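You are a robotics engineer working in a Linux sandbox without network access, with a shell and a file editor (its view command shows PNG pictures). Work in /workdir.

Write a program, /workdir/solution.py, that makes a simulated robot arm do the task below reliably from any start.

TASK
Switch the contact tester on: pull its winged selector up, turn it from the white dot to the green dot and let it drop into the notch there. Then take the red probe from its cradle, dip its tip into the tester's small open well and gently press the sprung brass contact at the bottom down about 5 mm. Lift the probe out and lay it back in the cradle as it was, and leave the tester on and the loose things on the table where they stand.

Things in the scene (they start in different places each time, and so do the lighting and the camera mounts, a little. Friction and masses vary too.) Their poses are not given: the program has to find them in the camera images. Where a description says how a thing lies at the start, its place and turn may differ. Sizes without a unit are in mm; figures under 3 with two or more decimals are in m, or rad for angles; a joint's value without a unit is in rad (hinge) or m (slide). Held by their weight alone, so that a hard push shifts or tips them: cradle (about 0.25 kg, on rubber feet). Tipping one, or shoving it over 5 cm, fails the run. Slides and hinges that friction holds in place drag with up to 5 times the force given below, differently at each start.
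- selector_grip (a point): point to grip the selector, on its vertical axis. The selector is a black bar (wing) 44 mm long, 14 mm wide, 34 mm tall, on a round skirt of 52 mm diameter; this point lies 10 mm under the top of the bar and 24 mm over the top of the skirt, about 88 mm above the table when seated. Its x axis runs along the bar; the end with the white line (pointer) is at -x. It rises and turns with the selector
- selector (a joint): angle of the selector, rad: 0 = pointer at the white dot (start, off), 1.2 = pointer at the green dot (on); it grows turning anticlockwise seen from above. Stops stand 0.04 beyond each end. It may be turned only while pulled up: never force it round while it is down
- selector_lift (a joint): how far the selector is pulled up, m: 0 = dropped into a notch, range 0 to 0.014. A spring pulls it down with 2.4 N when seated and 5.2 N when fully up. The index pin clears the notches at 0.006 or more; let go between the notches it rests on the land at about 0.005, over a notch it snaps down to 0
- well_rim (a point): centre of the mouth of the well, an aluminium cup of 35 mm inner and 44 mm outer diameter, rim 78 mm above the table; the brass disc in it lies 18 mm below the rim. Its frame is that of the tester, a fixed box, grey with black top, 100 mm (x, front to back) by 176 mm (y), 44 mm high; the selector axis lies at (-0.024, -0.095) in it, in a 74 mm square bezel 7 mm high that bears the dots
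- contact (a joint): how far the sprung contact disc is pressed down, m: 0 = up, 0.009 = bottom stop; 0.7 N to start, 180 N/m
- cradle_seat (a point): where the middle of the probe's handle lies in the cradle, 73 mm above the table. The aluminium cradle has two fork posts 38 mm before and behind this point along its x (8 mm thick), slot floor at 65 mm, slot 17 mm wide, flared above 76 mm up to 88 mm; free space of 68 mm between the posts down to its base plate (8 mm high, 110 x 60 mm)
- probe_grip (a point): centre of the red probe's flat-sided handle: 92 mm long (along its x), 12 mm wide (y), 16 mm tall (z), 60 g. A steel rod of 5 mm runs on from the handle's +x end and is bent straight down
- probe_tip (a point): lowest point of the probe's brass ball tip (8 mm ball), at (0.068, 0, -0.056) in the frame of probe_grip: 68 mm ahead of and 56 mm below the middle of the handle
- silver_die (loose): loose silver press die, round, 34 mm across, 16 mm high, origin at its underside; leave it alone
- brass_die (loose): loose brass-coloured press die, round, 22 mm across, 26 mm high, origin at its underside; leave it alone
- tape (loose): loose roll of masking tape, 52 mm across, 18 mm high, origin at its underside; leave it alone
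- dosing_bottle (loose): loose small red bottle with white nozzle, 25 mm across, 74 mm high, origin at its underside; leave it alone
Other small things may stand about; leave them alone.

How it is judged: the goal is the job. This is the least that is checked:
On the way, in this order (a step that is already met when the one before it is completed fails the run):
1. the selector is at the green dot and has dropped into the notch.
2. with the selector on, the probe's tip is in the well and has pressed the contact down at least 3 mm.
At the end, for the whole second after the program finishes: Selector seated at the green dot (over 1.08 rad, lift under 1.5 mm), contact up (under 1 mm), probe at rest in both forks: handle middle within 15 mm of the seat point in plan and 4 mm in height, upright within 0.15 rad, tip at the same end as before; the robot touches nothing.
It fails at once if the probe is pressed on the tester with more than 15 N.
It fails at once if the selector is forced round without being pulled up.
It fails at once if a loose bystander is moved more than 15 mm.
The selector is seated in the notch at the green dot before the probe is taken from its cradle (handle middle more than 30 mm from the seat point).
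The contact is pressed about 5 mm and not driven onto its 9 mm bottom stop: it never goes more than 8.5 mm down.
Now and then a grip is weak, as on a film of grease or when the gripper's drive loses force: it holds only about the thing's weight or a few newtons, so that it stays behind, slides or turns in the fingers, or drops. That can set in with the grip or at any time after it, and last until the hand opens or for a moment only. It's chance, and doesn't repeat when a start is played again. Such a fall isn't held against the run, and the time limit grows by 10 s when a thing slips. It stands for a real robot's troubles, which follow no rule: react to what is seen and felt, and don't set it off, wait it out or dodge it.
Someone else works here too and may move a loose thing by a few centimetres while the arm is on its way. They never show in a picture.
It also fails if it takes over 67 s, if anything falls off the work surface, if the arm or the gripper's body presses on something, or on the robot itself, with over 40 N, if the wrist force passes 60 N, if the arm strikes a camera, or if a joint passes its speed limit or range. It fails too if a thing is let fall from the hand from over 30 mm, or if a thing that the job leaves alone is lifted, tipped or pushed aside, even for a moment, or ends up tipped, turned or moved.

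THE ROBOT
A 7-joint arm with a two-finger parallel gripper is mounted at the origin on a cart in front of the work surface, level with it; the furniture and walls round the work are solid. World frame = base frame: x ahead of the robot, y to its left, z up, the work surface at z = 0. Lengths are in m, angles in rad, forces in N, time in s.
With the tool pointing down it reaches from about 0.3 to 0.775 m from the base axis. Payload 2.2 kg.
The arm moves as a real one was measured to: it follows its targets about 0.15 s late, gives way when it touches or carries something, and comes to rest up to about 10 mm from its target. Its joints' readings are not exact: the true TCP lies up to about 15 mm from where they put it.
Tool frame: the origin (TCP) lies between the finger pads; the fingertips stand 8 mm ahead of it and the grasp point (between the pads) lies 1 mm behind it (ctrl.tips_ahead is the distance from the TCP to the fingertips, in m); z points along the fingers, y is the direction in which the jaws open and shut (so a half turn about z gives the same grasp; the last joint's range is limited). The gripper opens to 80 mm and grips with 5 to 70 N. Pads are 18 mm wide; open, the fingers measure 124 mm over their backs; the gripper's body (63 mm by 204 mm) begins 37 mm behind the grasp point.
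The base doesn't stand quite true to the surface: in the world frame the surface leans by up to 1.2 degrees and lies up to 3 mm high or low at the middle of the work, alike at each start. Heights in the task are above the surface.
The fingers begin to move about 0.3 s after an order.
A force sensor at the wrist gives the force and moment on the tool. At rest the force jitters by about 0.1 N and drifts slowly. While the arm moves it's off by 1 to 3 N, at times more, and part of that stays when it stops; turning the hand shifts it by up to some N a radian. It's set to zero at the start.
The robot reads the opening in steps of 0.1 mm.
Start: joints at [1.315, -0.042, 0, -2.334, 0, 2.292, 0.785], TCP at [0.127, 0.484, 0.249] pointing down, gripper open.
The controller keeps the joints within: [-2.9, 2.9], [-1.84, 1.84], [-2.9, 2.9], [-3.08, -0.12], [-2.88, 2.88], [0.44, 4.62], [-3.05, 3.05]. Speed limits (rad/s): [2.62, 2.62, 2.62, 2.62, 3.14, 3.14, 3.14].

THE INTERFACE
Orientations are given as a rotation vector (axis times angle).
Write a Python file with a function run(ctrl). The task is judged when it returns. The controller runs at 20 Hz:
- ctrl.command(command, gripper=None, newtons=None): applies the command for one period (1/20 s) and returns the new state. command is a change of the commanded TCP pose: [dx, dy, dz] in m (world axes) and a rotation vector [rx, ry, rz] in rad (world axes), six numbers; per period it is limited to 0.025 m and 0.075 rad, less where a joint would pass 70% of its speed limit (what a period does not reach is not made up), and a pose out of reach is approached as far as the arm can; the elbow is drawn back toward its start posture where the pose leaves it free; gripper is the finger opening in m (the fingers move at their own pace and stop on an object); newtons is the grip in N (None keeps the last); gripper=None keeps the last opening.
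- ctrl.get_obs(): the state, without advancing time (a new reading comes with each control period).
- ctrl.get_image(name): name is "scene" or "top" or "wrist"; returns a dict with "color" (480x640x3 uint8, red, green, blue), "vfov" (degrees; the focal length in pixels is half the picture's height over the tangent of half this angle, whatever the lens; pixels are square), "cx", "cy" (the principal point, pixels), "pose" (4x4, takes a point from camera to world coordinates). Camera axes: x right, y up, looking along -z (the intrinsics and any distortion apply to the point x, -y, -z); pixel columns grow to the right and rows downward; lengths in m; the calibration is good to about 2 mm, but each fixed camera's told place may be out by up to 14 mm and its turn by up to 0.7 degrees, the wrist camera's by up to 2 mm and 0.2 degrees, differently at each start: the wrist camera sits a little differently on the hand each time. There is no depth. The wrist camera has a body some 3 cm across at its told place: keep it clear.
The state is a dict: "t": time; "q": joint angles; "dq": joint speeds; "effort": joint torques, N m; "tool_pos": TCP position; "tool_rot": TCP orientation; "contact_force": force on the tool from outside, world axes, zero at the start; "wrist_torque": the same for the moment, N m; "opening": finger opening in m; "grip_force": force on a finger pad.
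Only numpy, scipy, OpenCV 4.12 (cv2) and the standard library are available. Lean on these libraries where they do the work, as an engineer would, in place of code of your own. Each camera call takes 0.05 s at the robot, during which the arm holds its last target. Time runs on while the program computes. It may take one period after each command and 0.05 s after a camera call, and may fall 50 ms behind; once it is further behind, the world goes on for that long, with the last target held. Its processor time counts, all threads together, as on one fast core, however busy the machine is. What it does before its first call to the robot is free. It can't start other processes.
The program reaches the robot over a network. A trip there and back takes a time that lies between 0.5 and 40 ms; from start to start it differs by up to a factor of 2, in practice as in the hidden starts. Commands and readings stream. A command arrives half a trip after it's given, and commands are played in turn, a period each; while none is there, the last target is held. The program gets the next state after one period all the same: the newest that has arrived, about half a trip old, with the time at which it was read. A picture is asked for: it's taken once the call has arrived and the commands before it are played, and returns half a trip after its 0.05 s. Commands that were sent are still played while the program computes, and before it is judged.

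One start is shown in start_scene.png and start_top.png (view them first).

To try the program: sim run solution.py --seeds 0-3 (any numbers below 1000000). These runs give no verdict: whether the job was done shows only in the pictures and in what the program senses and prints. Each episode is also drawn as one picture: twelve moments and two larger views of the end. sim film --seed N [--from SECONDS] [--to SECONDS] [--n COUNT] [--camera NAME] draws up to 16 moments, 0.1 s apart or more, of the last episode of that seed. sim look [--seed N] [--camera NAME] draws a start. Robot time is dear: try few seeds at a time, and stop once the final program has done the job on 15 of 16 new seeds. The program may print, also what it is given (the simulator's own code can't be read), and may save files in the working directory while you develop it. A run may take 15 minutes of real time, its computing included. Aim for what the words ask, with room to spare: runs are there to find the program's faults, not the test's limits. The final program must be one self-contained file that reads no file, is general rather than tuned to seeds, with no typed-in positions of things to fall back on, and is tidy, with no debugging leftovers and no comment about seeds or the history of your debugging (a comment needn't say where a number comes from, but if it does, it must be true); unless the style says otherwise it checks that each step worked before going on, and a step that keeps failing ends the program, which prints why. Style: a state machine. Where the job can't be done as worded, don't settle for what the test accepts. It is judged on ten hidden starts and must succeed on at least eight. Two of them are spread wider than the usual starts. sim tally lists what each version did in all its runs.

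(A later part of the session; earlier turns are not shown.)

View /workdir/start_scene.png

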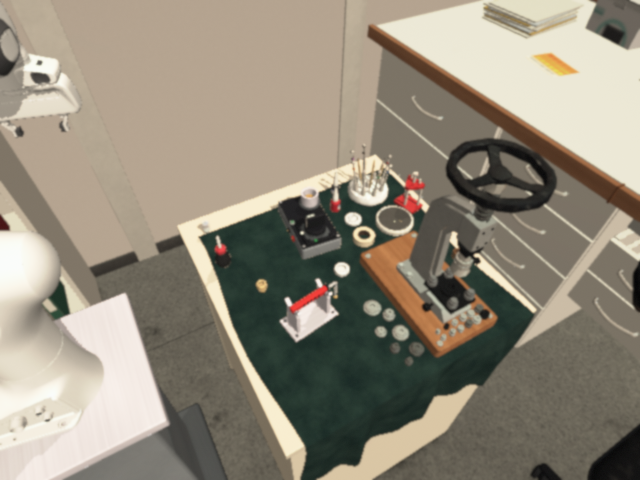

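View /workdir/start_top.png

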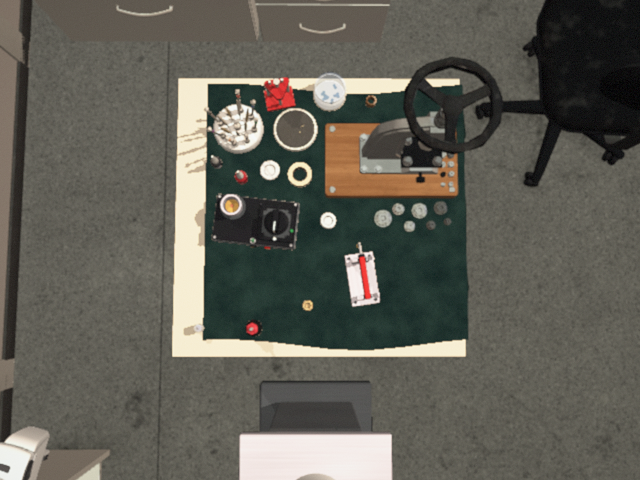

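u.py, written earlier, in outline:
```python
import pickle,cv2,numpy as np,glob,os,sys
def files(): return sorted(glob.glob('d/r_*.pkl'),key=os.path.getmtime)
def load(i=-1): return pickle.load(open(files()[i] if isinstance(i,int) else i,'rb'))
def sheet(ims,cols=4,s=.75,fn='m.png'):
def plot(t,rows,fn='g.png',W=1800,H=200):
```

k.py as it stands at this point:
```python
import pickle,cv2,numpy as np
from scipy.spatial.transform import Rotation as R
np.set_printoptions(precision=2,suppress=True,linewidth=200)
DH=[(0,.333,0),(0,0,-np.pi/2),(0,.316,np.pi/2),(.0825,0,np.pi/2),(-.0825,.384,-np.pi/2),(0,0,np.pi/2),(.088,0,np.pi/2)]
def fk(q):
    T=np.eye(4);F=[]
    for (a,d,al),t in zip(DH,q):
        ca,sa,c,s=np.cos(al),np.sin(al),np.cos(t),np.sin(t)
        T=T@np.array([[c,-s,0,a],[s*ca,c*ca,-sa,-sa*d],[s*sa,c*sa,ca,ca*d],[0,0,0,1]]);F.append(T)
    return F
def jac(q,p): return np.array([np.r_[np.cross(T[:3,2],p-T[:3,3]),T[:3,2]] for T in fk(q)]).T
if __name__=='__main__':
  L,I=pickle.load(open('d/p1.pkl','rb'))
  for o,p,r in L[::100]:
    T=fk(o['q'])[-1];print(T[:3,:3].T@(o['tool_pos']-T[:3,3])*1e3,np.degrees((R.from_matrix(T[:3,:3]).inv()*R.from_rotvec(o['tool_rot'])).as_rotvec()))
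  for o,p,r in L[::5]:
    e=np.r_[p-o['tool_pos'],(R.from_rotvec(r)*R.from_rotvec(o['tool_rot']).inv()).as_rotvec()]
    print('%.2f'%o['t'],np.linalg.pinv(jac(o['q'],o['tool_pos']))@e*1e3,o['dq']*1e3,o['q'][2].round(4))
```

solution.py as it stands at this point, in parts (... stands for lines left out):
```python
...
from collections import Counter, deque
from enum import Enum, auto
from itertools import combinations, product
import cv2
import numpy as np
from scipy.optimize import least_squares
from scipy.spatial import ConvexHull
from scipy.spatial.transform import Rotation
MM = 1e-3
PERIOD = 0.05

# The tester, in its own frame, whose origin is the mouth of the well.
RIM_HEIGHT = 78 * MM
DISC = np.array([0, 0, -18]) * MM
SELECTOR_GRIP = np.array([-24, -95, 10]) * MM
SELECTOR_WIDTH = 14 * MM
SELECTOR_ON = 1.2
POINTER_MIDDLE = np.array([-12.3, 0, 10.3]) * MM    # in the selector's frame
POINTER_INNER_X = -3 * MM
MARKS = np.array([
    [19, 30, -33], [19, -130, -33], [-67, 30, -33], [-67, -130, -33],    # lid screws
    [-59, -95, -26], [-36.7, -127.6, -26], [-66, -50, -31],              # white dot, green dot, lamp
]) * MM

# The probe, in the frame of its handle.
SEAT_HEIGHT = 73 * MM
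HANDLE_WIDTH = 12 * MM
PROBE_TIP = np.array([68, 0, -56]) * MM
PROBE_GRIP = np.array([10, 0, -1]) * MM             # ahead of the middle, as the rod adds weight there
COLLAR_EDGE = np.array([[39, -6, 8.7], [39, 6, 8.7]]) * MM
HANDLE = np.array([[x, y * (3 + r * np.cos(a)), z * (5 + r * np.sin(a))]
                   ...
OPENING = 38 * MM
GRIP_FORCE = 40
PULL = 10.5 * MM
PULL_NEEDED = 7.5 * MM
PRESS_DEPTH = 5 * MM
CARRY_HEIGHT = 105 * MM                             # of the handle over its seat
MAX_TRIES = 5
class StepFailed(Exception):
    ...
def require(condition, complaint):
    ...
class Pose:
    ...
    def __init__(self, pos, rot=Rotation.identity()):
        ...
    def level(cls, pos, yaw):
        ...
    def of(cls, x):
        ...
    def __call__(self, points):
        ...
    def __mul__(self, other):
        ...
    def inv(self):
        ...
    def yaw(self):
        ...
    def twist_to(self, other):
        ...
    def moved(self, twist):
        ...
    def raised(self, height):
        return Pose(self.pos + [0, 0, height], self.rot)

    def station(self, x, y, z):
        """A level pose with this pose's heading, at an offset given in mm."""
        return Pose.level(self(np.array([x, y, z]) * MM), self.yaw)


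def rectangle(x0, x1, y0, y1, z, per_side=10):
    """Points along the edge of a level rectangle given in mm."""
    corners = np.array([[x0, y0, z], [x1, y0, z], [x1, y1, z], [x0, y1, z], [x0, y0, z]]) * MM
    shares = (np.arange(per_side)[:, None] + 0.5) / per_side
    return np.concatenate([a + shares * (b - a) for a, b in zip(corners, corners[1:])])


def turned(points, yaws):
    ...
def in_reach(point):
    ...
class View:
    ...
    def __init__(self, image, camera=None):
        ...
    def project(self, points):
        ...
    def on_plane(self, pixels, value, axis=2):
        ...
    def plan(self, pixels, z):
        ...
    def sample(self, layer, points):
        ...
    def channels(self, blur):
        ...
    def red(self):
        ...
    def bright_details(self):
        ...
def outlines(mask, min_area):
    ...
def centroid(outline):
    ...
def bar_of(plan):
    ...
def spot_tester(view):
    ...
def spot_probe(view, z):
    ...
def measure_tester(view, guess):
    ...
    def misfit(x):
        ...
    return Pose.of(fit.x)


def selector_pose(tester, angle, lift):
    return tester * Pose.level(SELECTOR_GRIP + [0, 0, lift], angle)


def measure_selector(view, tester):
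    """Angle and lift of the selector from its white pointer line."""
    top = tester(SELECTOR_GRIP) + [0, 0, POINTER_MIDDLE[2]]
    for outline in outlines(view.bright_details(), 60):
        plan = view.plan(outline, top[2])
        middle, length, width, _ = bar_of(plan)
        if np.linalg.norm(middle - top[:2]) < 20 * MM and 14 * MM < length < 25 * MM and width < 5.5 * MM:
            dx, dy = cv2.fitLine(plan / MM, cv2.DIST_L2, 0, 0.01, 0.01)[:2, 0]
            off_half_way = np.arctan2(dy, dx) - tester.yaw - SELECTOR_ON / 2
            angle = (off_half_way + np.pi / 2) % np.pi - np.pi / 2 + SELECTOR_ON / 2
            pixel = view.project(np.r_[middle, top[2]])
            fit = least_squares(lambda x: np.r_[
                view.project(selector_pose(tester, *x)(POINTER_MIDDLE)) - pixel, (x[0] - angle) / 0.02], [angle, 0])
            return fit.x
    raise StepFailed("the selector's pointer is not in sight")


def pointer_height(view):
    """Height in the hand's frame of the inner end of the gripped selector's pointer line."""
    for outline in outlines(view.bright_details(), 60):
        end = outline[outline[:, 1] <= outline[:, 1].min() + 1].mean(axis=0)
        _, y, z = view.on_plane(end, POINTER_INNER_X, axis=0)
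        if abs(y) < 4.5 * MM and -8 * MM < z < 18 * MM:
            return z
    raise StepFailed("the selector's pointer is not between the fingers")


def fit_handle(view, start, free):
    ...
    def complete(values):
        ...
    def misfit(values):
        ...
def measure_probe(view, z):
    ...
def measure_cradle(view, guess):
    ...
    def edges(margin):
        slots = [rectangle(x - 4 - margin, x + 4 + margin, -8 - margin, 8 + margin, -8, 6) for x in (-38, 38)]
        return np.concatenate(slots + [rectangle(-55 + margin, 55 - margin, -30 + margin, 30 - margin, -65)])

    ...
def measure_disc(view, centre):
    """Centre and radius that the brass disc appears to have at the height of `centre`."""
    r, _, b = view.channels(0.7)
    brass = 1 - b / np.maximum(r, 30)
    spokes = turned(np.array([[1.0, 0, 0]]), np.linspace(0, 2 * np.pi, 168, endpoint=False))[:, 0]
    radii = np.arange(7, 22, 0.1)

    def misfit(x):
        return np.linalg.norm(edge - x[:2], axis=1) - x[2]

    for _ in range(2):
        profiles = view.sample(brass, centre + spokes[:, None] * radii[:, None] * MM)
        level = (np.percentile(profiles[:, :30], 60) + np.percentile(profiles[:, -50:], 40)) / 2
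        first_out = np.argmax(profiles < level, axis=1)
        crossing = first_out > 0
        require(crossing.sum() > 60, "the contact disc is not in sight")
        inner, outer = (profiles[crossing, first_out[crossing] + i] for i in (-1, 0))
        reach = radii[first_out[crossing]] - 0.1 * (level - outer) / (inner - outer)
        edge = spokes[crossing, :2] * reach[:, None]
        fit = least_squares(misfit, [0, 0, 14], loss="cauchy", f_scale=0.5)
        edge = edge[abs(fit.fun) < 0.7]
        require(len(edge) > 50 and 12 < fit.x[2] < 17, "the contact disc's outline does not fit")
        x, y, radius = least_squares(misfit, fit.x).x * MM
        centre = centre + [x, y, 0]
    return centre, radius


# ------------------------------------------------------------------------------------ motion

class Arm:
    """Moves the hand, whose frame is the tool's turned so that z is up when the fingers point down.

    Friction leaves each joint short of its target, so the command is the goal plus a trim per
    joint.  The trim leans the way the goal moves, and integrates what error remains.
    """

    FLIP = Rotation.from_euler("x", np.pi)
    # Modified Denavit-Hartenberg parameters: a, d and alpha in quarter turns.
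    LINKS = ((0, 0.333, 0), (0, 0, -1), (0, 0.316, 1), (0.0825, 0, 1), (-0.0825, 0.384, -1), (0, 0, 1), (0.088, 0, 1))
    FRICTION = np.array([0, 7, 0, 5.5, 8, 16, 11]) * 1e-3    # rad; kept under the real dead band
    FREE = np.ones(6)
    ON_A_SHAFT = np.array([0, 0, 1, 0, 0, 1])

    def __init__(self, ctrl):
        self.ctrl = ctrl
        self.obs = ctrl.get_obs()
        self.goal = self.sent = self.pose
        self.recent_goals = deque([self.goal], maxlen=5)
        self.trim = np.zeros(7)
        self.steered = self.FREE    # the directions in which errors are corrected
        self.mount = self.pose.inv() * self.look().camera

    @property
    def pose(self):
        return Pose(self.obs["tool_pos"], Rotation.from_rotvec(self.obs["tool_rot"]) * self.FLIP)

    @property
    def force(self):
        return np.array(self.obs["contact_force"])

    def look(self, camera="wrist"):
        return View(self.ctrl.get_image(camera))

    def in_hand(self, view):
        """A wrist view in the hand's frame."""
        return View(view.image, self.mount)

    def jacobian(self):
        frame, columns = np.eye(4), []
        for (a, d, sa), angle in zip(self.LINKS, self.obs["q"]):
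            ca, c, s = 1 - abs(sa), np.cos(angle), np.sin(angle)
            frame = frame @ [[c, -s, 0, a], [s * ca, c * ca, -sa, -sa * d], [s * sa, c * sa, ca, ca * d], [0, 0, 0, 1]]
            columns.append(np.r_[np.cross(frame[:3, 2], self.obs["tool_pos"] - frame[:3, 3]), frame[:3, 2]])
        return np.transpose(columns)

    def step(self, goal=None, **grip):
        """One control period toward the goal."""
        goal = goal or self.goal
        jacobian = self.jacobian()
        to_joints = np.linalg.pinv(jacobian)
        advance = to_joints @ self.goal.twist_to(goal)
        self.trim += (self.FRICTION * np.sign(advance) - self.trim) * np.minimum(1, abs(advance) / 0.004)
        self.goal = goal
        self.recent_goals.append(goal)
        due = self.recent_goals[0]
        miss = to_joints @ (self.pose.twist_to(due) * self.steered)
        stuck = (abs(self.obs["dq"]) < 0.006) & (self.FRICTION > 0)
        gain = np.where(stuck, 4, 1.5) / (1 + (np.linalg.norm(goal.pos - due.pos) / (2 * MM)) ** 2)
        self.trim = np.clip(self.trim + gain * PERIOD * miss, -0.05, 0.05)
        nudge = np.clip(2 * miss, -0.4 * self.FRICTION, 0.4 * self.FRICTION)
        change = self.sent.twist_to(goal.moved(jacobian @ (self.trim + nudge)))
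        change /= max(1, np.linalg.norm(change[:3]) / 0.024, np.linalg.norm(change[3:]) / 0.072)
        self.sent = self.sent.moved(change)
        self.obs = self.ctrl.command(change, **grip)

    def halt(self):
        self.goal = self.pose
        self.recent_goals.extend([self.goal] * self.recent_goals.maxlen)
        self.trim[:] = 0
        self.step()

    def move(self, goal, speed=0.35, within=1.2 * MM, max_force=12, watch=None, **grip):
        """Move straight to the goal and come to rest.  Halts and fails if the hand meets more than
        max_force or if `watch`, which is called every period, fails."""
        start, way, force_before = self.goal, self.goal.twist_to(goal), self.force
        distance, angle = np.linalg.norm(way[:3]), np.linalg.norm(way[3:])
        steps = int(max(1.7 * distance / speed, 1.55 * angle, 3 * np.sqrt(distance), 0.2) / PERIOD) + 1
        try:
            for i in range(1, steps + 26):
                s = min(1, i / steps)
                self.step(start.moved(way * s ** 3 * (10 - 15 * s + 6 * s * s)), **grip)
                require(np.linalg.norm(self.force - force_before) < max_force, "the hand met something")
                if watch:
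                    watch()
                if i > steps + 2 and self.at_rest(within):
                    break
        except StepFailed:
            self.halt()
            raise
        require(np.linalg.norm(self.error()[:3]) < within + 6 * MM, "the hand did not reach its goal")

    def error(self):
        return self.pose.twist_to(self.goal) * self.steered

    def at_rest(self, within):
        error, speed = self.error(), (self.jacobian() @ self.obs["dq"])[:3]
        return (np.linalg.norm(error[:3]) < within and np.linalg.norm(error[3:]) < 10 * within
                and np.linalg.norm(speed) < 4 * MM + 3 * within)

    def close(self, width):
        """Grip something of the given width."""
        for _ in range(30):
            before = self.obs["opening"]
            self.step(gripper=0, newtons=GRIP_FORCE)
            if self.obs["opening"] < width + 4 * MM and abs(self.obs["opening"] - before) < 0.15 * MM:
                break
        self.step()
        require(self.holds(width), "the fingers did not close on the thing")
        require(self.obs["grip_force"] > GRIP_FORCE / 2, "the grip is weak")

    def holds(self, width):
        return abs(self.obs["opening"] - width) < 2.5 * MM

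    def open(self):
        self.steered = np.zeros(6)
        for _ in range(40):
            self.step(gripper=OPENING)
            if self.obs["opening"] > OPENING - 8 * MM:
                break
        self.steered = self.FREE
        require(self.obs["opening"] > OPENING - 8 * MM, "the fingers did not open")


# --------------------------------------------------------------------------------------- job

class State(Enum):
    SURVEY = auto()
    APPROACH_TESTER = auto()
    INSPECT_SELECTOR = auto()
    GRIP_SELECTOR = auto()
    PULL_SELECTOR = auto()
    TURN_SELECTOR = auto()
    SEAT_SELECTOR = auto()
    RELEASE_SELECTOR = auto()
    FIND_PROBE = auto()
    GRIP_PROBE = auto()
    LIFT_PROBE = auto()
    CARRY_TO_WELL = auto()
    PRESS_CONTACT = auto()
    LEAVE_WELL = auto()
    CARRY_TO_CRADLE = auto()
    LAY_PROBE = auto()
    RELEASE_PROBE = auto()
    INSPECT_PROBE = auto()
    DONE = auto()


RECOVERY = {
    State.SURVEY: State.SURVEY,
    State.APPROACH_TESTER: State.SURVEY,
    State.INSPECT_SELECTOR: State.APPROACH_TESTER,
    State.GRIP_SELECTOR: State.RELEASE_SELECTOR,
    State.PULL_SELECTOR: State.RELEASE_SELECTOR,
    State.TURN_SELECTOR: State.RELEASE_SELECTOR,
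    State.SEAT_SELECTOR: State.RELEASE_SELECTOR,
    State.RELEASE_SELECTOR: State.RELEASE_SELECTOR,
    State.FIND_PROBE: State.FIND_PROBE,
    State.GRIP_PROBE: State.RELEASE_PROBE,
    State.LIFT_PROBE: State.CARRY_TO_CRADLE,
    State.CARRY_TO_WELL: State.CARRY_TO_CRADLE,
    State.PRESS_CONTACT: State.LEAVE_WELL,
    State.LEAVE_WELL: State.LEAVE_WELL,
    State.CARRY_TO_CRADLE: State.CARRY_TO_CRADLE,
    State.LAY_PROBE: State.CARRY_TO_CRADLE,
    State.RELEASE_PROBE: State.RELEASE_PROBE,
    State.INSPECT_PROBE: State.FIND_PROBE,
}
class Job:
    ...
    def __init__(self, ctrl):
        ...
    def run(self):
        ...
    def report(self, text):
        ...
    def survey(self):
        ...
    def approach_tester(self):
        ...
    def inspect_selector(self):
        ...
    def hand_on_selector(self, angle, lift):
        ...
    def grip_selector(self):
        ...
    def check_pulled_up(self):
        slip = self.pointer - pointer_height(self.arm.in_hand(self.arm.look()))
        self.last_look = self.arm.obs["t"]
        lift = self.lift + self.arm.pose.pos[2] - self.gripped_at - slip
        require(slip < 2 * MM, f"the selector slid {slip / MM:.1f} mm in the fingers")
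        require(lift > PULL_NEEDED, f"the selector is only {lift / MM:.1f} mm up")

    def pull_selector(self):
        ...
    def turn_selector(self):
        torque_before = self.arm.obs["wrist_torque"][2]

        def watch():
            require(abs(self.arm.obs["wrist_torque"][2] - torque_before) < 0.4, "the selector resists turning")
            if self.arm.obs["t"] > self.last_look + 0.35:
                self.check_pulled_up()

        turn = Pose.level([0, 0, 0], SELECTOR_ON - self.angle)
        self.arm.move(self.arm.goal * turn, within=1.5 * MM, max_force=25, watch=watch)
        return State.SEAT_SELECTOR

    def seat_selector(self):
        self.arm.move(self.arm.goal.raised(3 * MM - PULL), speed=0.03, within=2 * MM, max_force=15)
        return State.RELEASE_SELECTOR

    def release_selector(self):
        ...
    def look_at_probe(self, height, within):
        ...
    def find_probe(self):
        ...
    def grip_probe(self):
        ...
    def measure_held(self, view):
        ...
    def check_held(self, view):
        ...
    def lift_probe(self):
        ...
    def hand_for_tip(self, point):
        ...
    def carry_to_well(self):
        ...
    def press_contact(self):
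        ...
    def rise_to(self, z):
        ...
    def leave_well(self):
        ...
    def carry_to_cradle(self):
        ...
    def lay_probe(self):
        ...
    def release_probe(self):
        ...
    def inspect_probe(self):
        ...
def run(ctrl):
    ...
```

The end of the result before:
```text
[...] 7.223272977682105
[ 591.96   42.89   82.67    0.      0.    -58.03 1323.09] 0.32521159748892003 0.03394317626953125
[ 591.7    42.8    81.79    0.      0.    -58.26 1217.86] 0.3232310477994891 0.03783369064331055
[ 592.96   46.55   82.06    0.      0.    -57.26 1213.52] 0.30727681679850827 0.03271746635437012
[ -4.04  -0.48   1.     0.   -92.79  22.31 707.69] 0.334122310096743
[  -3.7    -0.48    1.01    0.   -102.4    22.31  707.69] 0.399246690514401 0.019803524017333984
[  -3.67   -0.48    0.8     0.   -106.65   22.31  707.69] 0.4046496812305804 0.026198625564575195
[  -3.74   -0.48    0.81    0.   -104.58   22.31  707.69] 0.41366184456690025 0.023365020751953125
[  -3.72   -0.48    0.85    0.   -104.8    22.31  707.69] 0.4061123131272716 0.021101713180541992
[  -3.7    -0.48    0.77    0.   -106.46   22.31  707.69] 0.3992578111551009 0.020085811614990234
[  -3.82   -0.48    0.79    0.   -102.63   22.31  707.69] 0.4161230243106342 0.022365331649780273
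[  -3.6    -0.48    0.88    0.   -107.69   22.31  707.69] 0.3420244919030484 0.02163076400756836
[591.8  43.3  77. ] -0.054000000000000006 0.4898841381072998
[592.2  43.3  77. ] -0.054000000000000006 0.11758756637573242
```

```bash
cd /workdir; cat solution.py rec.py > dev.py; sim run dev.py --seeds 1-2;python3 -c "
from u import *
L,I=load(-2);trace(L)"
```

View /workdir/g.png

```text
seed 1: ran (28.34 s, 0.08 s of it while the program computed)
  peaks (forces smoothed over 0.04 s; joint_speed as a share of its limit): {'wrist_N': 8.81, 'joint_speed': 0.35}
  printed:
      5.5 s  selector at -0.01 rad, lifted -0.3 mm
     18.6 s  INSPECT_SELECTOR failed: the selector's pointer is not in sight
     21.0 s  INSPECT_SELECTOR failed: the selector's pointer is not in sight
     23.5 s  INSPECT_SELECTOR failed: the selector's pointer is not in sight
     26.0 s  INSPECT_SELECTOR failed: the selector's pointer is not in sight
    Giving up after 5 tries at INSPECT_SELECTOR: the selector's pointer is not in sight.
    survey 0.0, approach_ 0.0, inspect_s 3.4, grip_sele 5.5, pull_sele 9.2, turn_sele 11.0, seat_sele 13.5, release_s 15.2, inspect_s 16.5, approach_ 18.6, inspect_s 19.5, approach_ 21.0, inspect_s 21.9, approach_ 23.5, inspect_s 24.4, approach_ 26.0
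    d/r_221295342.pkl
seed 2: ran (24.97 s, 0.06 s of it while the program computed)
  peaks (forces smoothed over 0.04 s; joint_speed as a share of its limit): {'wrist_N': 8.69, 'joint_speed': 0.36}
  printed:
      4.2 s  selector at -0.01 rad, lifted 0.9 mm
     12.7 s  SEAT_SELECTOR failed: the hand met something
     16.2 s  INSPECT_SELECTOR failed: the selector's pointer is not in sight
     18.0 s  INSPECT_SELECTOR failed: the selector's pointer is not in sight
     20.5 s  INSPECT_SELECTOR failed: the selector's pointer is not in sight
     22.7 s  INSPECT_SELECTOR failed: the selector's pointer is not in sight
    Giving up after 5 tries at INSPECT_SELECTOR: the selector's pointer is not in sight.
    survey 0.0, approach_ 0.0, inspect_s 2.7, grip_sele 4.2, pull_sele 7.7, turn_sele 9.6, seat_sele 12.2, release_s 12.7, inspect_s 14.0, approach_ 16.2, inspect_s 17.1, approach_ 18.0, inspect_s 19.0, approach_ 20.5, inspect_s 21.4, approach_ 22.7
    d/r_221295875.pkl
seed 1 drawn, picture: /workdir/pics/film_5_1.png
seed 2 drawn, picture: /workdir/pics/film_5_2.png
2 run
```

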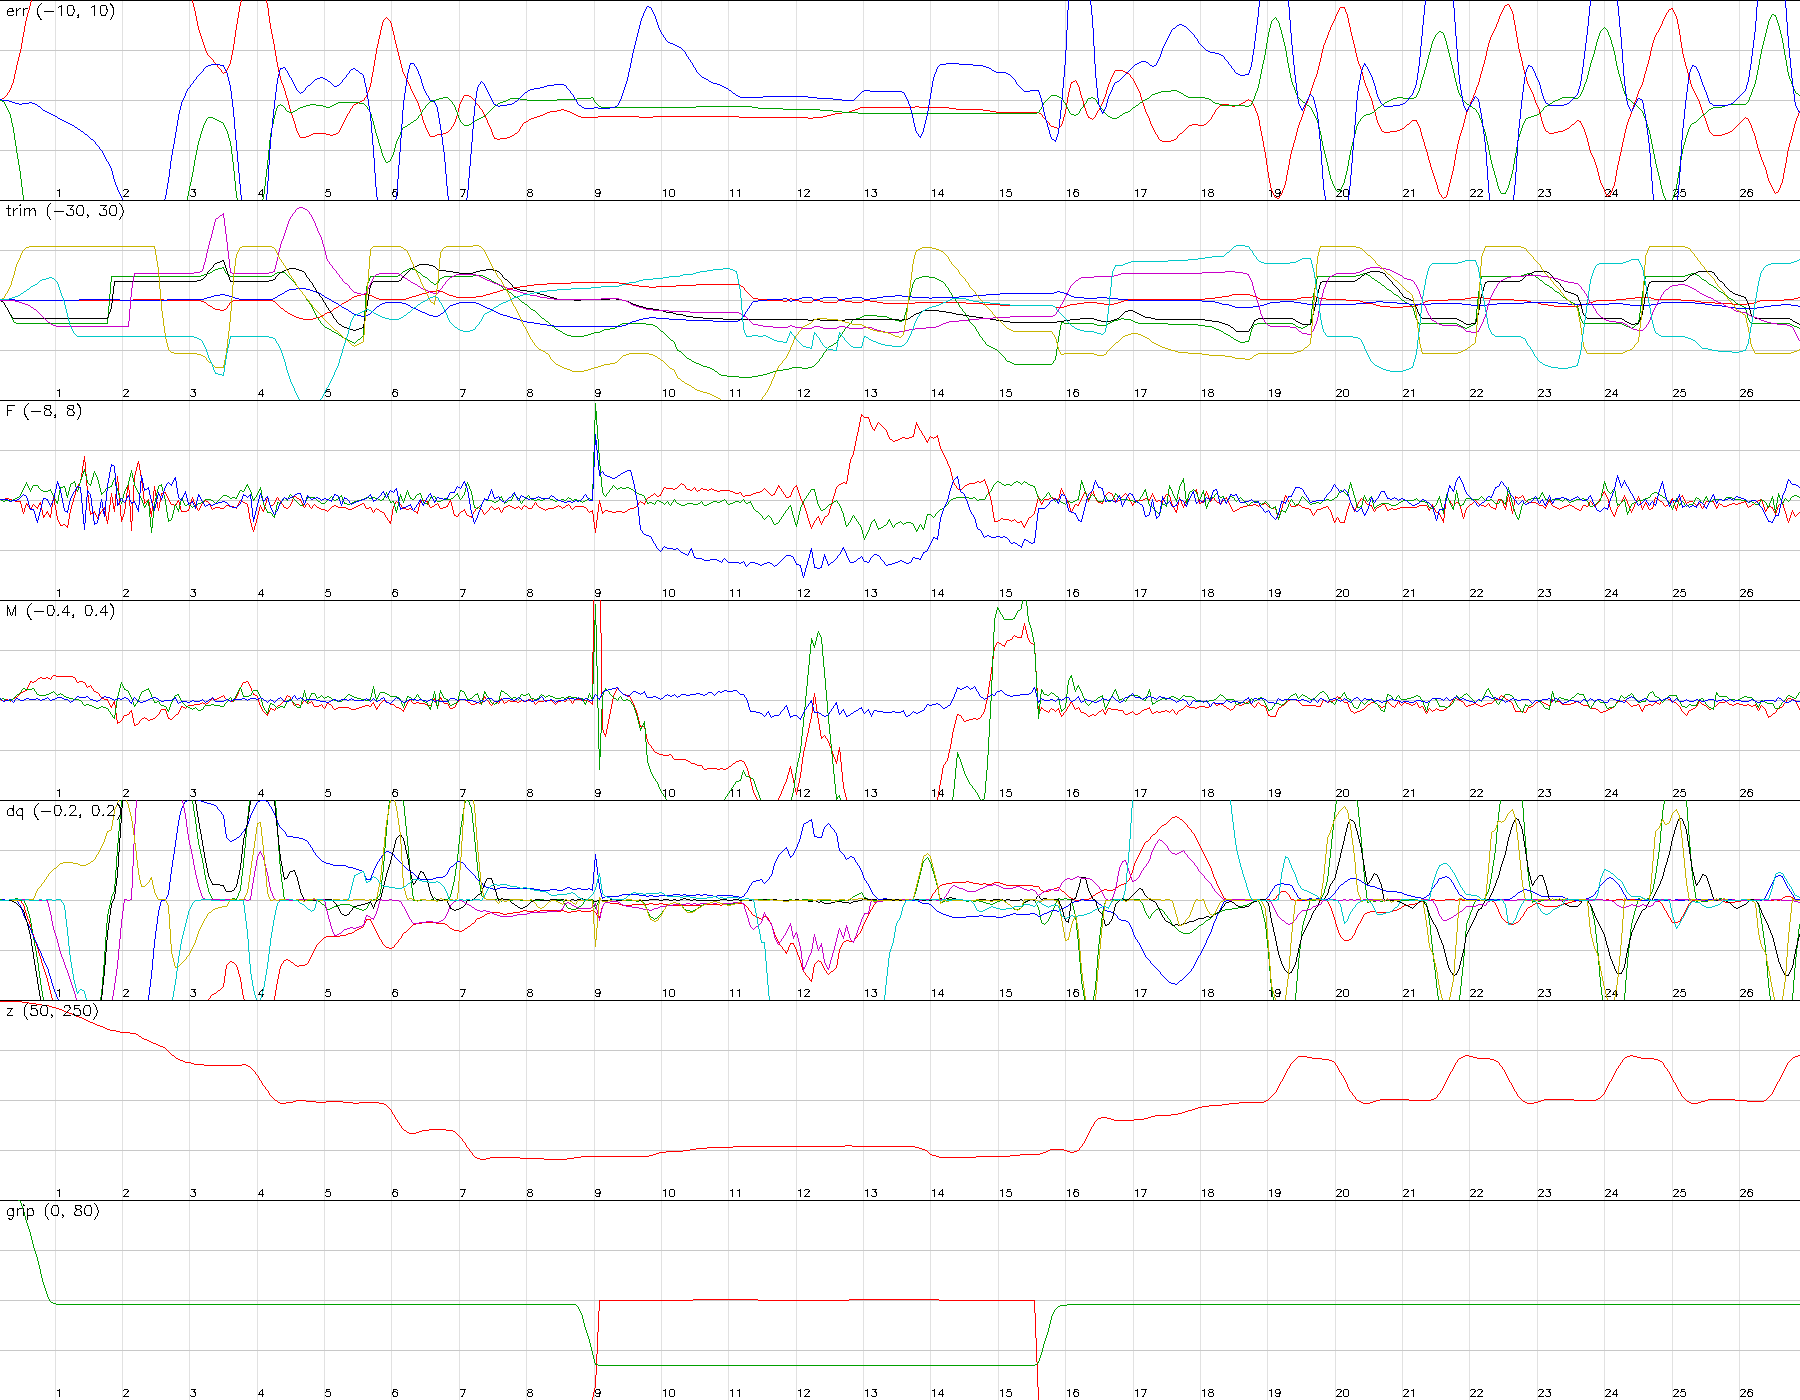

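```bash
cd /workdir; python3 -c "
from u import *
from solution import *
S=[]
for k in (-2,-1):
  L,I=load(k);J=[i for i in I if i['state'].startswith('insp')][:2];S+=J+[cv2.cvtColor(View(J[1]).bright_details()*255,cv2.COLOR_GRAY2BGR)]
sheet(S,3,1)
for o in L:
  if 11.8<o['t']<13.2: print('%.2f'%o['t'],(o['goal'][:3]-o['tool_pos'])*1e3,'%.1f'%(o['tool_pos'][2]*1e3),o['contact_force'],o['wrist_torque'])
"
```

View /workdir/m.png

```text
11.81 [-0.72 -1.2  -0.34] 103.8 [ 6.61 -0.02 -4.41] [-0.2  -1.65 -0.03]
11.86 [-0.72 -1.19 -0.32] 103.7 [ 6.89  0.15 -4.89] [-0.15 -1.72 -0.02]
11.98 [-0.7  -1.22 -0.06] 103.5 [ 6.94  0.6  -4.6 ] [-0.2  -1.84 -0.02]
12.03 [-0.7  -1.22  0.04] 103.4 [ 7.22  0.19 -4.96] [-0.22 -1.84 -0.02]
12.08 [-0.7  -1.22  0.11] 103.3 [ 7.23  0.39 -4.98] [-0.24 -1.83 -0.02]
12.13 [-0.71 -1.22  0.12] 103.3 [ 7.09  0.21 -5.28] [-0.26 -1.77 -0.01]
12.18 [-0.71 -1.24  0.12] 103.3 [ 7.14  0.23 -5.08] [-0.26 -1.81 -0.03]
12.23 [-0.72 -1.22  0.02] 103.3 [ 7.18  0.02 -5.01] [-0.25 -1.8  -0.02]
12.28 [-0.71 -1.23 -0.46] 103.3 [ 6.9   0.08 -5.  ] [-0.26 -1.79 -0.03]
12.33 [-0.72 -1.23 -1.46] 103.3 [ 6.95  0.13 -5.11] [-0.26 -1.77 -0.02]
12.38 [-0.7  -1.24 -2.79] 103.2 [ 6.66  0.02 -4.74] [-0.3  -1.75 -0.03]
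12.43 [-0.7  -1.24 -3.83] 102.7 [ 6.52 -0.14 -4.13] [-0.34 -1.7  -0.03]
12.48 [-0.7  -1.23 -3.88] 101.4 [ 6.65 -0.7  -3.92] [-0.29 -1.65 -0.02]
12.53 [-0.73 -1.21 -2.8 ] 99.3 [ 6.3  -0.04 -4.49] [-0.25 -1.61 -0.  ]
12.58 [-0.73 -1.23 -0.86] 96.9 [ 6.01  0.06 -3.99] [-0.21 -1.54 -0.01]
12.63 [-0.76 -1.22  1.22] 94.7 [ 5.6   0.15 -3.07] [-0.18 -1.49 -0.01]
12.68 [-0.8  -1.21  2.69] 93.2 [ 1.92  0.6  10.35] [-0.14 -0.61  0.01]
12.73 [-0.14 -0.05 -0.18] 93.4 [ 0.54 -0.18  3.94] [-0.38 -0.19  0.02]
12.78 [-0.14 -0.02 -0.16] 93.4 [0.35 0.38 3.75] [-0.25 -0.16 -0.01]
12.83 [-0.13 -0.07 -0.17] 93.4 [ 0.32 -0.13  3.59] [-0.39 -0.15  0.  ]
12.88 [-0.15 -0.08 -0.16] 93.4 [-0.15 -0.16  3.45] [-0.37 -0.04 -0.  ]
12.93 [-0.16 -0.08 -0.15] 93.4 [-0.6  -0.44  3.93] [-0.38  0.03 -0.01]
12.98 [-0.18 -0.11 -0.14] 93.4 [-0.9  -0.49  4.45] [-0.37  0.15 -0.01]
13.03 [-0.18 -0.13 -0.14] 93.4 [-0.99 -0.28  4.72] [-0.34  0.17 -0.01]
13.08 [-0.16 -0.36 -0.15] 93.4 [0.02 0.57 0.26] [0.07 0.02 0.03]
13.13 [ 0.01 -0.85 -0.03] 93.2 [-0.09  0.12  0.35] [-0.01 -0.   -0.  ]
13.18 [ 0.03 -0.88  0.03] 93.2 [-0.09 -0.27 -0.21] [-0.    0.02 -0.01]
```

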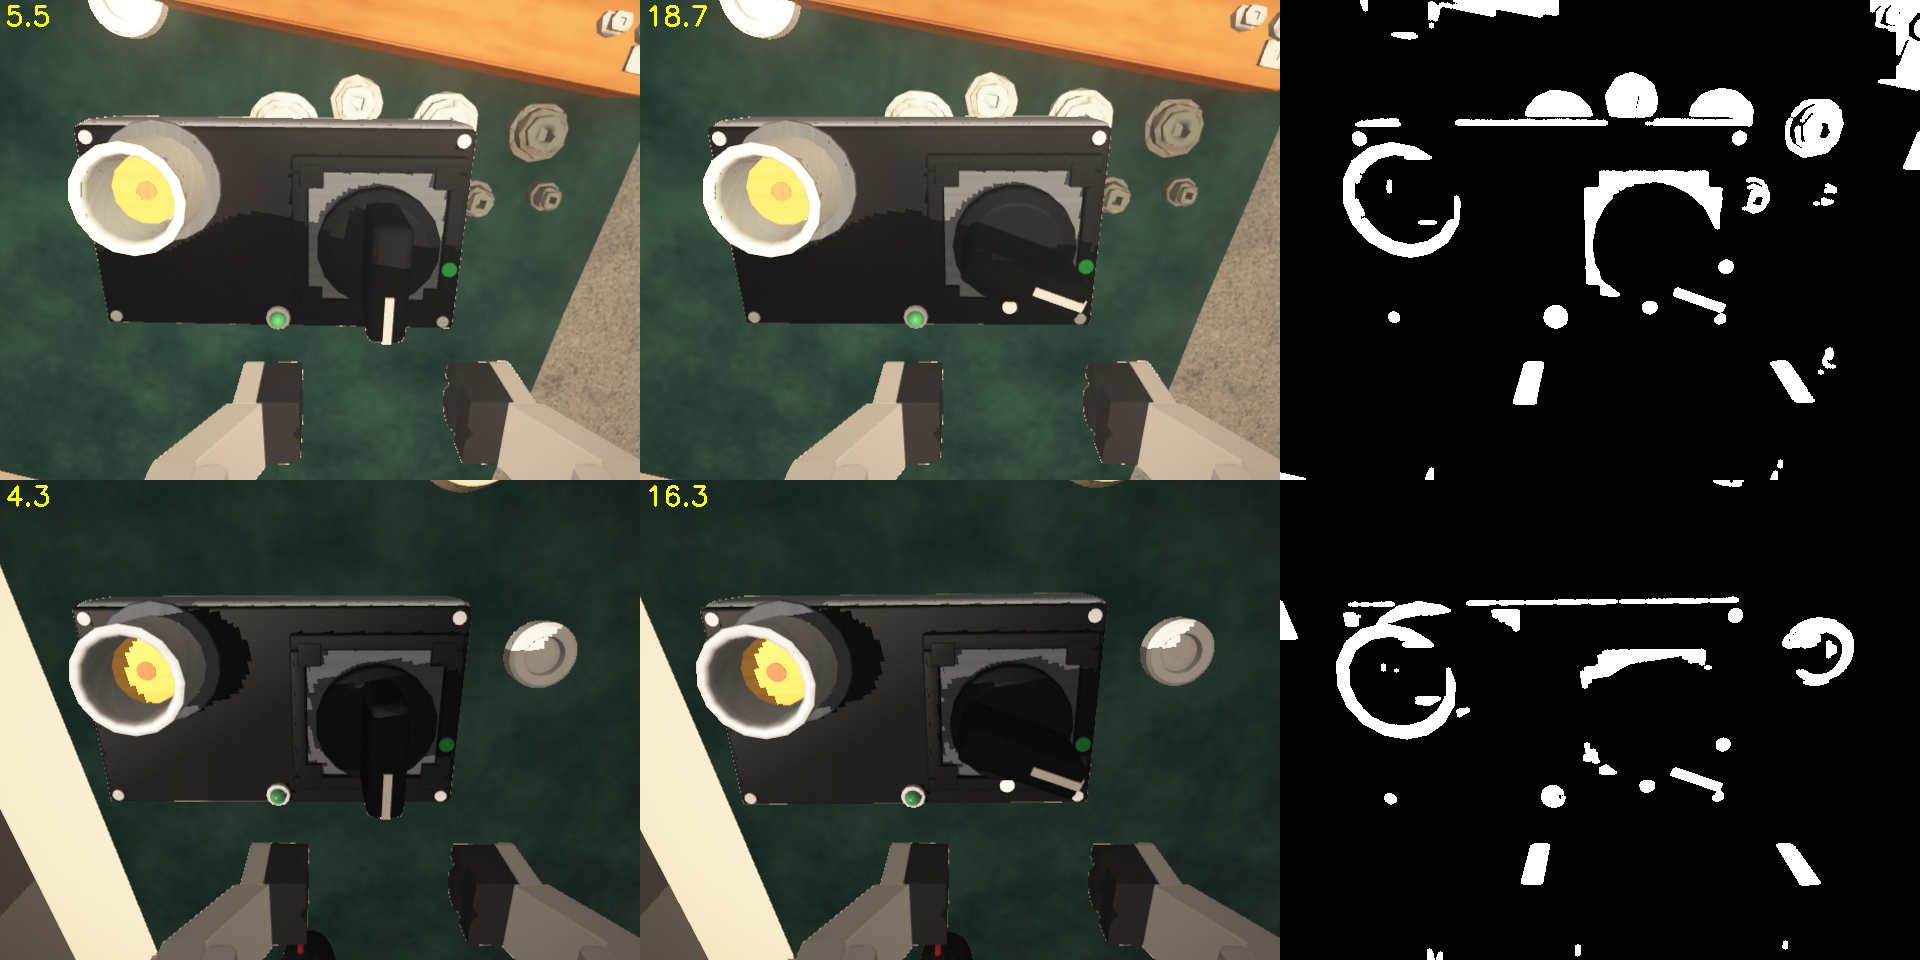

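```bash
cd /workdir; cat > ov.py <<'E'
from u import *
from solution import *
import k
def ov(f):
  L,I=load(f)
  G=np.array([o['goal'] for o in L]);mv=np.r_[0,np.linalg.norm(np.diff(G,axis=0),axis=1)]
  st=[i for i in range(3,len(L)-9) if mv[i]<mv[i-1] and mv[i]<=mv[i+1]+1e-9 and mv[i-1]>1e-9 and mv[i]<1e-9]
  for i in st:
    o=L[i];Jp=np.linalg.pinv(k.jac(o['q'],o['tool_pos']));g=lambda j:Pose(G[j,:3],Rotation.from_rotvec(G[j,3:]))
    j=i
    while j<len(L)-1 and mv[j+1]<1e-9:j+=1
    e=lambda j:Pose(L[j]['tool_pos'],Rotation.from_rotvec(L[j]['tool_rot'])*Arm.FLIP).twist_to(g(i))
    m=min(i+5,j)
    print('%-9s %5.1f +%.2f'%(o['state'][:9],o['t'],L[j]['t']-o['t']),'dir',(Jp@g(i-8).twist_to(g(i)))[[1,3,5]].round(3)*1e3,'e_q',(Jp@e(m))[[1,3,5]]*1e3,'e',e(m)[:3]*1e3,'end',e(j)[:3]*1e3)
for a in sys.argv[1:]: ov(int(a));print()
E
python3 ov.py -2 -1
```

```text
approach_   3.3 +0.10 dir [21. 25. -8.] e_q [  3.1   15.54 -11.81] e [ 3.62 -1.98  3.58] end [ 3.62 -1.98  3.58]
inspect_s   4.2 +1.20 dir [74. 63.  7.] e_q [-5.44  0.29 -7.72] e [-1.02 -1.27  2.27] end [-0.46 -0.23  3.13]
grip_sele   6.1 +0.45 dir [65. 36. 31.] e_q [ -3.44   4.44 -10.82] e [-0.1  -1.86  3.08] end [-3.6  -0.18 -0.02]
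grip_sele   7.2 +1.95 dir [38.  4. 33.] e_q [ -3.07  -2.59 -10.21] e [-3.08 -0.97  0.16] end [-1.66 -0.75 -0.84]
pull_sele  10.0 +1.00 dir [-12.  -1. -11.] e_q [-13.12  -3.99 -12.13] e [-1.68 -0.75  5.39] end [-1.69 -0.65  1.03]
turn_sele  13.4 +0.10 dir [ 1.  0. -0.] e_q [-1.64  0.6  -4.45] e [-0.77 -1.34  0.85] end [-0.77 -1.34  0.85]
seat_sele  14.0 +1.75 dir [14.  2. 13.] e_q [ -6.83   1.55 -12.68] e [-0.82 -1.39  3.62] end [-2.61  0.41 -3.87]
release_s  16.4 +0.10 dir [-43.   1. -44.] e_q [ 2.13 -1.23  4.8 ] e [-0.31 -0.94 -1.35] end [-0.31 -0.94 -1.35]
inspect_s  18.5 +0.10 dir [-3. -2. -1.] e_q [-6.02 -2.58 -0.99] e [-0.47 -0.57  2.46] end [-0.47 -0.57  2.46]
approach_  19.4 +0.10 dir [-61. -25. -35.] e_q [-0.94 -4.18  1.29] e [-1.51 -0.12 -1.06] end [-1.51 -0.12 -1.06]
inspect_s  20.3 +0.70 dir [63. 32. 30.] e_q [-3.68 -0.58 -4.68] e [-1.02 -1.16  1.52] end [-2.8   0.2  -0.32]
approach_  21.9 +0.10 dir [-60. -25. -35.] e_q [-0.47 -3.87  2.  ] e [-1.35 -0.36 -1.16] end [-1.35 -0.36 -1.16]
inspect_s  22.8 +0.70 dir [63. 33. 30.] e_q [-3.64  0.1  -6.14] e [-1.1  -1.36  1.65] end [-2.75  0.25 -0.24]
approach_  24.3 +0.10 dir [-60. -25. -35.] e_q [-0.37 -3.83  2.23] e [-1.23 -0.15 -1.19] end [-1.23 -0.15 -1.19]
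inspect_s  25.2 +0.75 dir [63. 33. 30.] e_q [-3.57  0.25 -6.5 ] e [-1.19 -1.57  1.65] end [-2.61 -0.41  0.09]

approach_   2.6 +0.10 dir [29. 33. -8.] e_q [  2.05  14.98 -10.88] e [3.98 0.82 3.94] end [3.98 0.82 3.94]
inspect_s   3.5 +0.70 dir [35. -9. 43.] e_q [-11.25  -1.09  -3.84] e [ 0.8  -0.82  5.15] end [-0.57 -1.42  0.87]
grip_sele   4.9 +0.20 dir [59. 22. 34.] e_q [-3.95  2.65 -8.33] e [ 0.52 -1.73  2.54] end [ 0.52 -1.73  2.54]
grip_sele   5.8 +1.95 dir [41.  4. 37.] e_q [-5.51 -5.19 -8.05] e [-2.75 -1.75  0.64] end [-0.67 -1.69  0.07]
pull_sele   8.4 +1.20 dir [-16.  -2. -14.] e_q [-15.59  -3.03 -14.61] e [-0.67 -1.74  6.43] end [-0.69 -1.62  1.34]
turn_sele  12.1 +0.10 dir [ 0. -0.  0.] e_q [-1.19 -0.87 -3.29] e [-0.71 -1.24  0.12] end [-0.71 -1.24  0.12]
seat_sele  12.7 +0.00 dir [15.  2. 14.] e_q [ -6.53   0.41 -12.78] e [-0.8  -1.21  2.69] end [-0.8  -1.21  2.69]
release_s  12.8 +0.50 dir [17.  1. 22.] e_q [ 0.11 -0.3  -0.12] e [-0.18 -0.13 -0.14] end [ 0.02 -0.38  0.12]
release_s  13.9 +0.10 dir [-48.   0. -48.] e_q [-2.25 -2.85  1.86] e [-0.45 -0.44  0.38] end [-0.45 -0.44  0.38]
inspect_s  16.0 +0.20 dir [-3. -1. -2.] e_q [-6.45 -2.02  0.15] e [0.28 0.05 2.79] end [0.28 0.05 2.79]
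approach_  17.0 +0.10 dir [-50.  -4. -46.] e_q [-2.22 -3.62  7.15] e [ 0.42 -1.09  0.37] end [ 0.42 -1.09  0.37]
inspect_s  17.9 +0.10 dir [54. 12. 42.] e_q [-3.41  3.46 -6.34] e [ 0.94 -0.39  2.66] end [ 0.94 -0.39  2.66]
approach_  18.9 +0.10 dir [-49.  -4. -45.] e_q [-2.63 -4.03  6.76] e [ 0.2  -1.02  0.38] end [ 0.2  -1.02  0.38]
inspect_s  19.8 +0.70 dir [54. 12. 42.] e_q [-4.19 -0.07 -6.51] e [-0.43 -1.68  1.72] end [-2.33 -1.76  0.12]
approach_  21.3 +0.10 dir [-49.  -4. -45.] e_q [-2.37 -3.76  6.72] e [ 0.31 -1.19  0.35] end [ 0.31 -1.19  0.35]
inspect_s  22.3 +0.40 dir [54. 12. 42.] e_q [-4.19 -0.05 -6.34] e [-0.4  -1.57  1.74] end [-2.35 -1.82  0.09]
```

```bash
cd /workdir; python3 - <<'E'
s=open('solution.py').read()
a=s.index('def measure_selector');b=s.index('def pointer_height')
s=s[:a]+'''def measure_selector(view, tester):
    """Angle and lift of the selector: those at which its white pointer line stands out best."""
    angle, lift = SELECTOR_ON / 2, 4 * MM
    for step, turns, count in ((1, 24, 8), (0.3, 6, 6)):
        shade = np.log(view.channels(0.6 + step)[0] + 15)
        angles = angle + np.arange(-turns, turns + 1) * step * 0.03
        lifts = lift + np.arange(-count, count + 1) * step * MM
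        grips = SELECTOR_GRIP + np.outer(lifts, [0, 0, 1])
        bright, dark = (view.sample(shade, tester(grips[:, None, None] + turned(rectangle(*POINTER, grow=grow), angles)))
                        for grow in (-0.4 - 0.6 * step, 0.4 + 0.6 * step))
        scores = (bright - dark).mean(axis=2)
        i, j = np.unravel_index(scores.argmax(), scores.shape)
        angle, lift = angles[j], lifts[i]
    require(scores.max() > 0.5, "the selector's pointer is not in sight")
    return angle, lift


'''+s[b:]
s=s.replace('''POINTER_MIDDLE = np.array([-12.3, 0, 10.3]) * MM    # in the selector's frame
POINTER_INNER_X = -3 * MM
''','''POINTER = (-21.5, -3, -1.6, 1.6, 10.3)              # x range, y range and z in the selector's frame, mm
''').replace('POINTER_INNER_X, axis','POINTER[1] * MM, axis')
s=s.replace('''def rectangle(x0, x1, y0, y1, z, per_side=10):
    """Points along the edge of a level rectangle given in mm."""
''','''def rectangle(x0, x1, y0, y1, z, grow=0, per_side=10):
    """Points along the edge of a level rectangle given in mm, each side moved out by `grow`."""
    x0, x1, y0, y1 = x0 - grow, x1 + grow, y0 - grow, y1 + grow
''')
s=s.replace('''        slots = [rectangle(x - 4 - margin, x + 4 + margin, -8 - margin, 8 + margin, -8, 6) for x in (-38, 38)]
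        return np.concatenate(slots + [rectangle(-55 + margin, 55 - margin, -30 + margin, 30 - margin, -65)])''','''        slots = [rectangle(x - 4, x + 4, -8, 8, -8, grow=margin, per_side=6) for x in (-38, 38)]
        return np.concatenate(slots + [rectangle(-55, 55, -30, 30, -65, grow=-margin)])''')
s=s.replace('[0, 7, 0, 5.5, 8, 16, 11]','[0, 4.5, 0, 5, 8, 10, 11]').replace('-0.4 * self.FRICTION, 0.4 * self.FRICTION','-0.7 * self.FRICTION, 0.7 * self.FRICTION').replace('3 * np.sqrt(distance)','3.4 * np.sqrt(distance)')
a=s.index('        return State.SEAT_SELECTOR');b=s.index('        return State.RELEASE_SELECTOR')
s=s[:a]+s[b:]
s=s.replace('    SEAT_SELECTOR = auto()\n','').replace('    State.SEAT_SELECTOR: State.RELEASE_SELECTOR,\n','')
s=s.replace('slip < 2 * MM','slip < 2.5 * MM')
open('solution.py','w').write(s)
E
python3 -c "
from u import *
from solution import *
import time
for k in (-2,-1):
  L,I=load(k)
  for i in I:
    if i['state'][:4] in('insp','appr'):
      v=View(i);T=measure_tester(v,Pose.of(i['tester']));t0=time.time();print(i['state'],T.pos*1e3,np.array(measure_selector(v,T))*1e3,time.time()-t0)
"; cat solution.py rec.py > dev.py; sim run dev.py --seeds 1-2
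```

```text
approach_tester [ 579.36 -104.11   83.24] [-3.   0.4] 0.02480769157409668
inspect_selector [ 579.07 -105.41   83.11] [-48.    0.3] 0.022474050521850586
inspect_selector [ 579.02 -105.82   83.03] [1131.   -1.] 0.020840167999267578
approach_tester [ 579.05 -105.91   83.19] [1179.    0.] 0.020781517028808594
inspect_selector [ 578.9  -105.89   82.93] [1140.   -1.] 0.021336078643798828
approach_tester [ 579.07 -105.94   83.02] [1179.    0.] 0.023530006408691406
inspect_selector [ 578.99 -105.94   82.93] [1140.   -1.] 0.02138829231262207
approach_tester [ 579.09 -106.19   83.05] [1170.    -0.3] 0.02125692367553711
inspect_selector [ 578.88 -105.93   82.89] [1140.   -1.] 0.02123236656188965
approach_tester [ 579.08 -106.17   83.12] [1170.    -0.6] 0.02128148078918457
approach_tester [599.   150.52  84.86] [-48.   1.] 0.021648168563842773
inspect_selector [598.66 150.47  83.82] [-39.   1.] 0.021648168563842773
inspect_selector [597.73 150.46  85.13] [1161.    -1.3] 0.02205061912536621
approach_tester [599.18 150.1   84.24] [1179.     0.3] 0.022357463836669922
inspect_selector [597.9  150.41  84.97] [1161.    -1.3] 0.021861791610717773
approach_tester [599.29 150.    84.35] [1170.     0.3] 0.022355318069458008
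inspect_selector [597.89 150.31  84.91] [1161.    -1.3] 0.021658658981323242
approach_tester [599.36 149.77  84.47] [1149.     0.3] 0.021910667419433594
inspect_selector [597.44 150.38  85.42] [1179.    -1.7] 0.02191305160522461
approach_tester [599.29 149.82  84.45] [1158.    0.] 0.0226290225982666
seed 1: ran (52.34 s, 0.69 s of it while the program computed)
  peaks (forces smoothed over 0.04 s; joint_speed as a share of its limit): {'wrist_N': 7.17, 'joint_speed': 0.35}
  printed:
      4.9 s  selector at -0.02 rad, lifted 0.0 mm
     15.4 s  selector at 1.15 rad, lifted -1.0 mm
     21.4 s  GRIP_PROBE failed: the probe does not lie in the fingers as it should
     23.4 s  probe lies [ 0.1 -0.2  0.1] mm from its seat
     25.4 s  GRIP_PROBE failed: the probe does not lie in the fingers as it should
     27.4 s  probe lies [-0.2 -0.2 -0.2] mm from its seat
     35.1 s  contact 4.5 mm down; nominal -1.5 F [-0.89 -0.05  0.91]
     41.7 s  LAY_PROBE failed: the hand met something
     50.9 s  probe lies [-2.  -0.1  0. ] mm from its seat
     50.9 s  done
    survey 0.0, approach_ 0.0, inspect_s 3.4, grip_sele 4.9, pull_sele 7.9, turn_sele 9.4, release_s 11.9, inspect_s 13.3, find_prob 15.4, grip_prob 18.8, release_p 21.4, inspect_p 23.0, grip_prob 23.4, release_p 25.4, inspect_p 26.9, grip_prob 27.4, lift_prob 29.4, carry_to_ 30.8, press_con 32.4, leave_wel 35.1, carry_to_ 36.2, lay_probe 38.0, carry_to_ 41.7, lay_probe 43.9, release_p 48.1, inspect_p 49.6
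    d/r_221417818.pkl
seed 2: ran (38.96 s, 0.53 s of it while the program computed)
  peaks (forces smoothed over 0.04 s; joint_speed as a share of its limit): {'wrist_N': 7.6, 'joint_speed': 0.36}
  printed:
      4.4 s  selector at -0.04 rad, lifted 0.7 mm
     15.6 s  selector at 1.15 rad, lifted -1.6 mm
     27.7 s  contact 4.8 mm down; nominal -0.9 F [-0.75 -0.46  0.59]
     37.5 s  probe lies [-1.6 -0.2  0.4] mm from its seat
     37.5 s  done
    survey 0.0, approach_ 0.0, inspect_s 2.9, grip_sele 4.4, pull_sele 7.5, turn_sele 9.3, release_s 12.0, inspect_s 13.4, find_prob 15.6, grip_prob 18.8, lift_prob 20.9, carry_to_ 22.3, press_con 24.5, leave_wel 27.7, carry_to_ 28.8, lay_probe 31.0, release_p 35.4, inspect_p 36.9
    d/r_221405364.pkl
seed 1 drawn, picture: /workdir/pics/film_7_1.png
seed 2 drawn, picture: /workdir/pics/film_7_2.png
2 run
```

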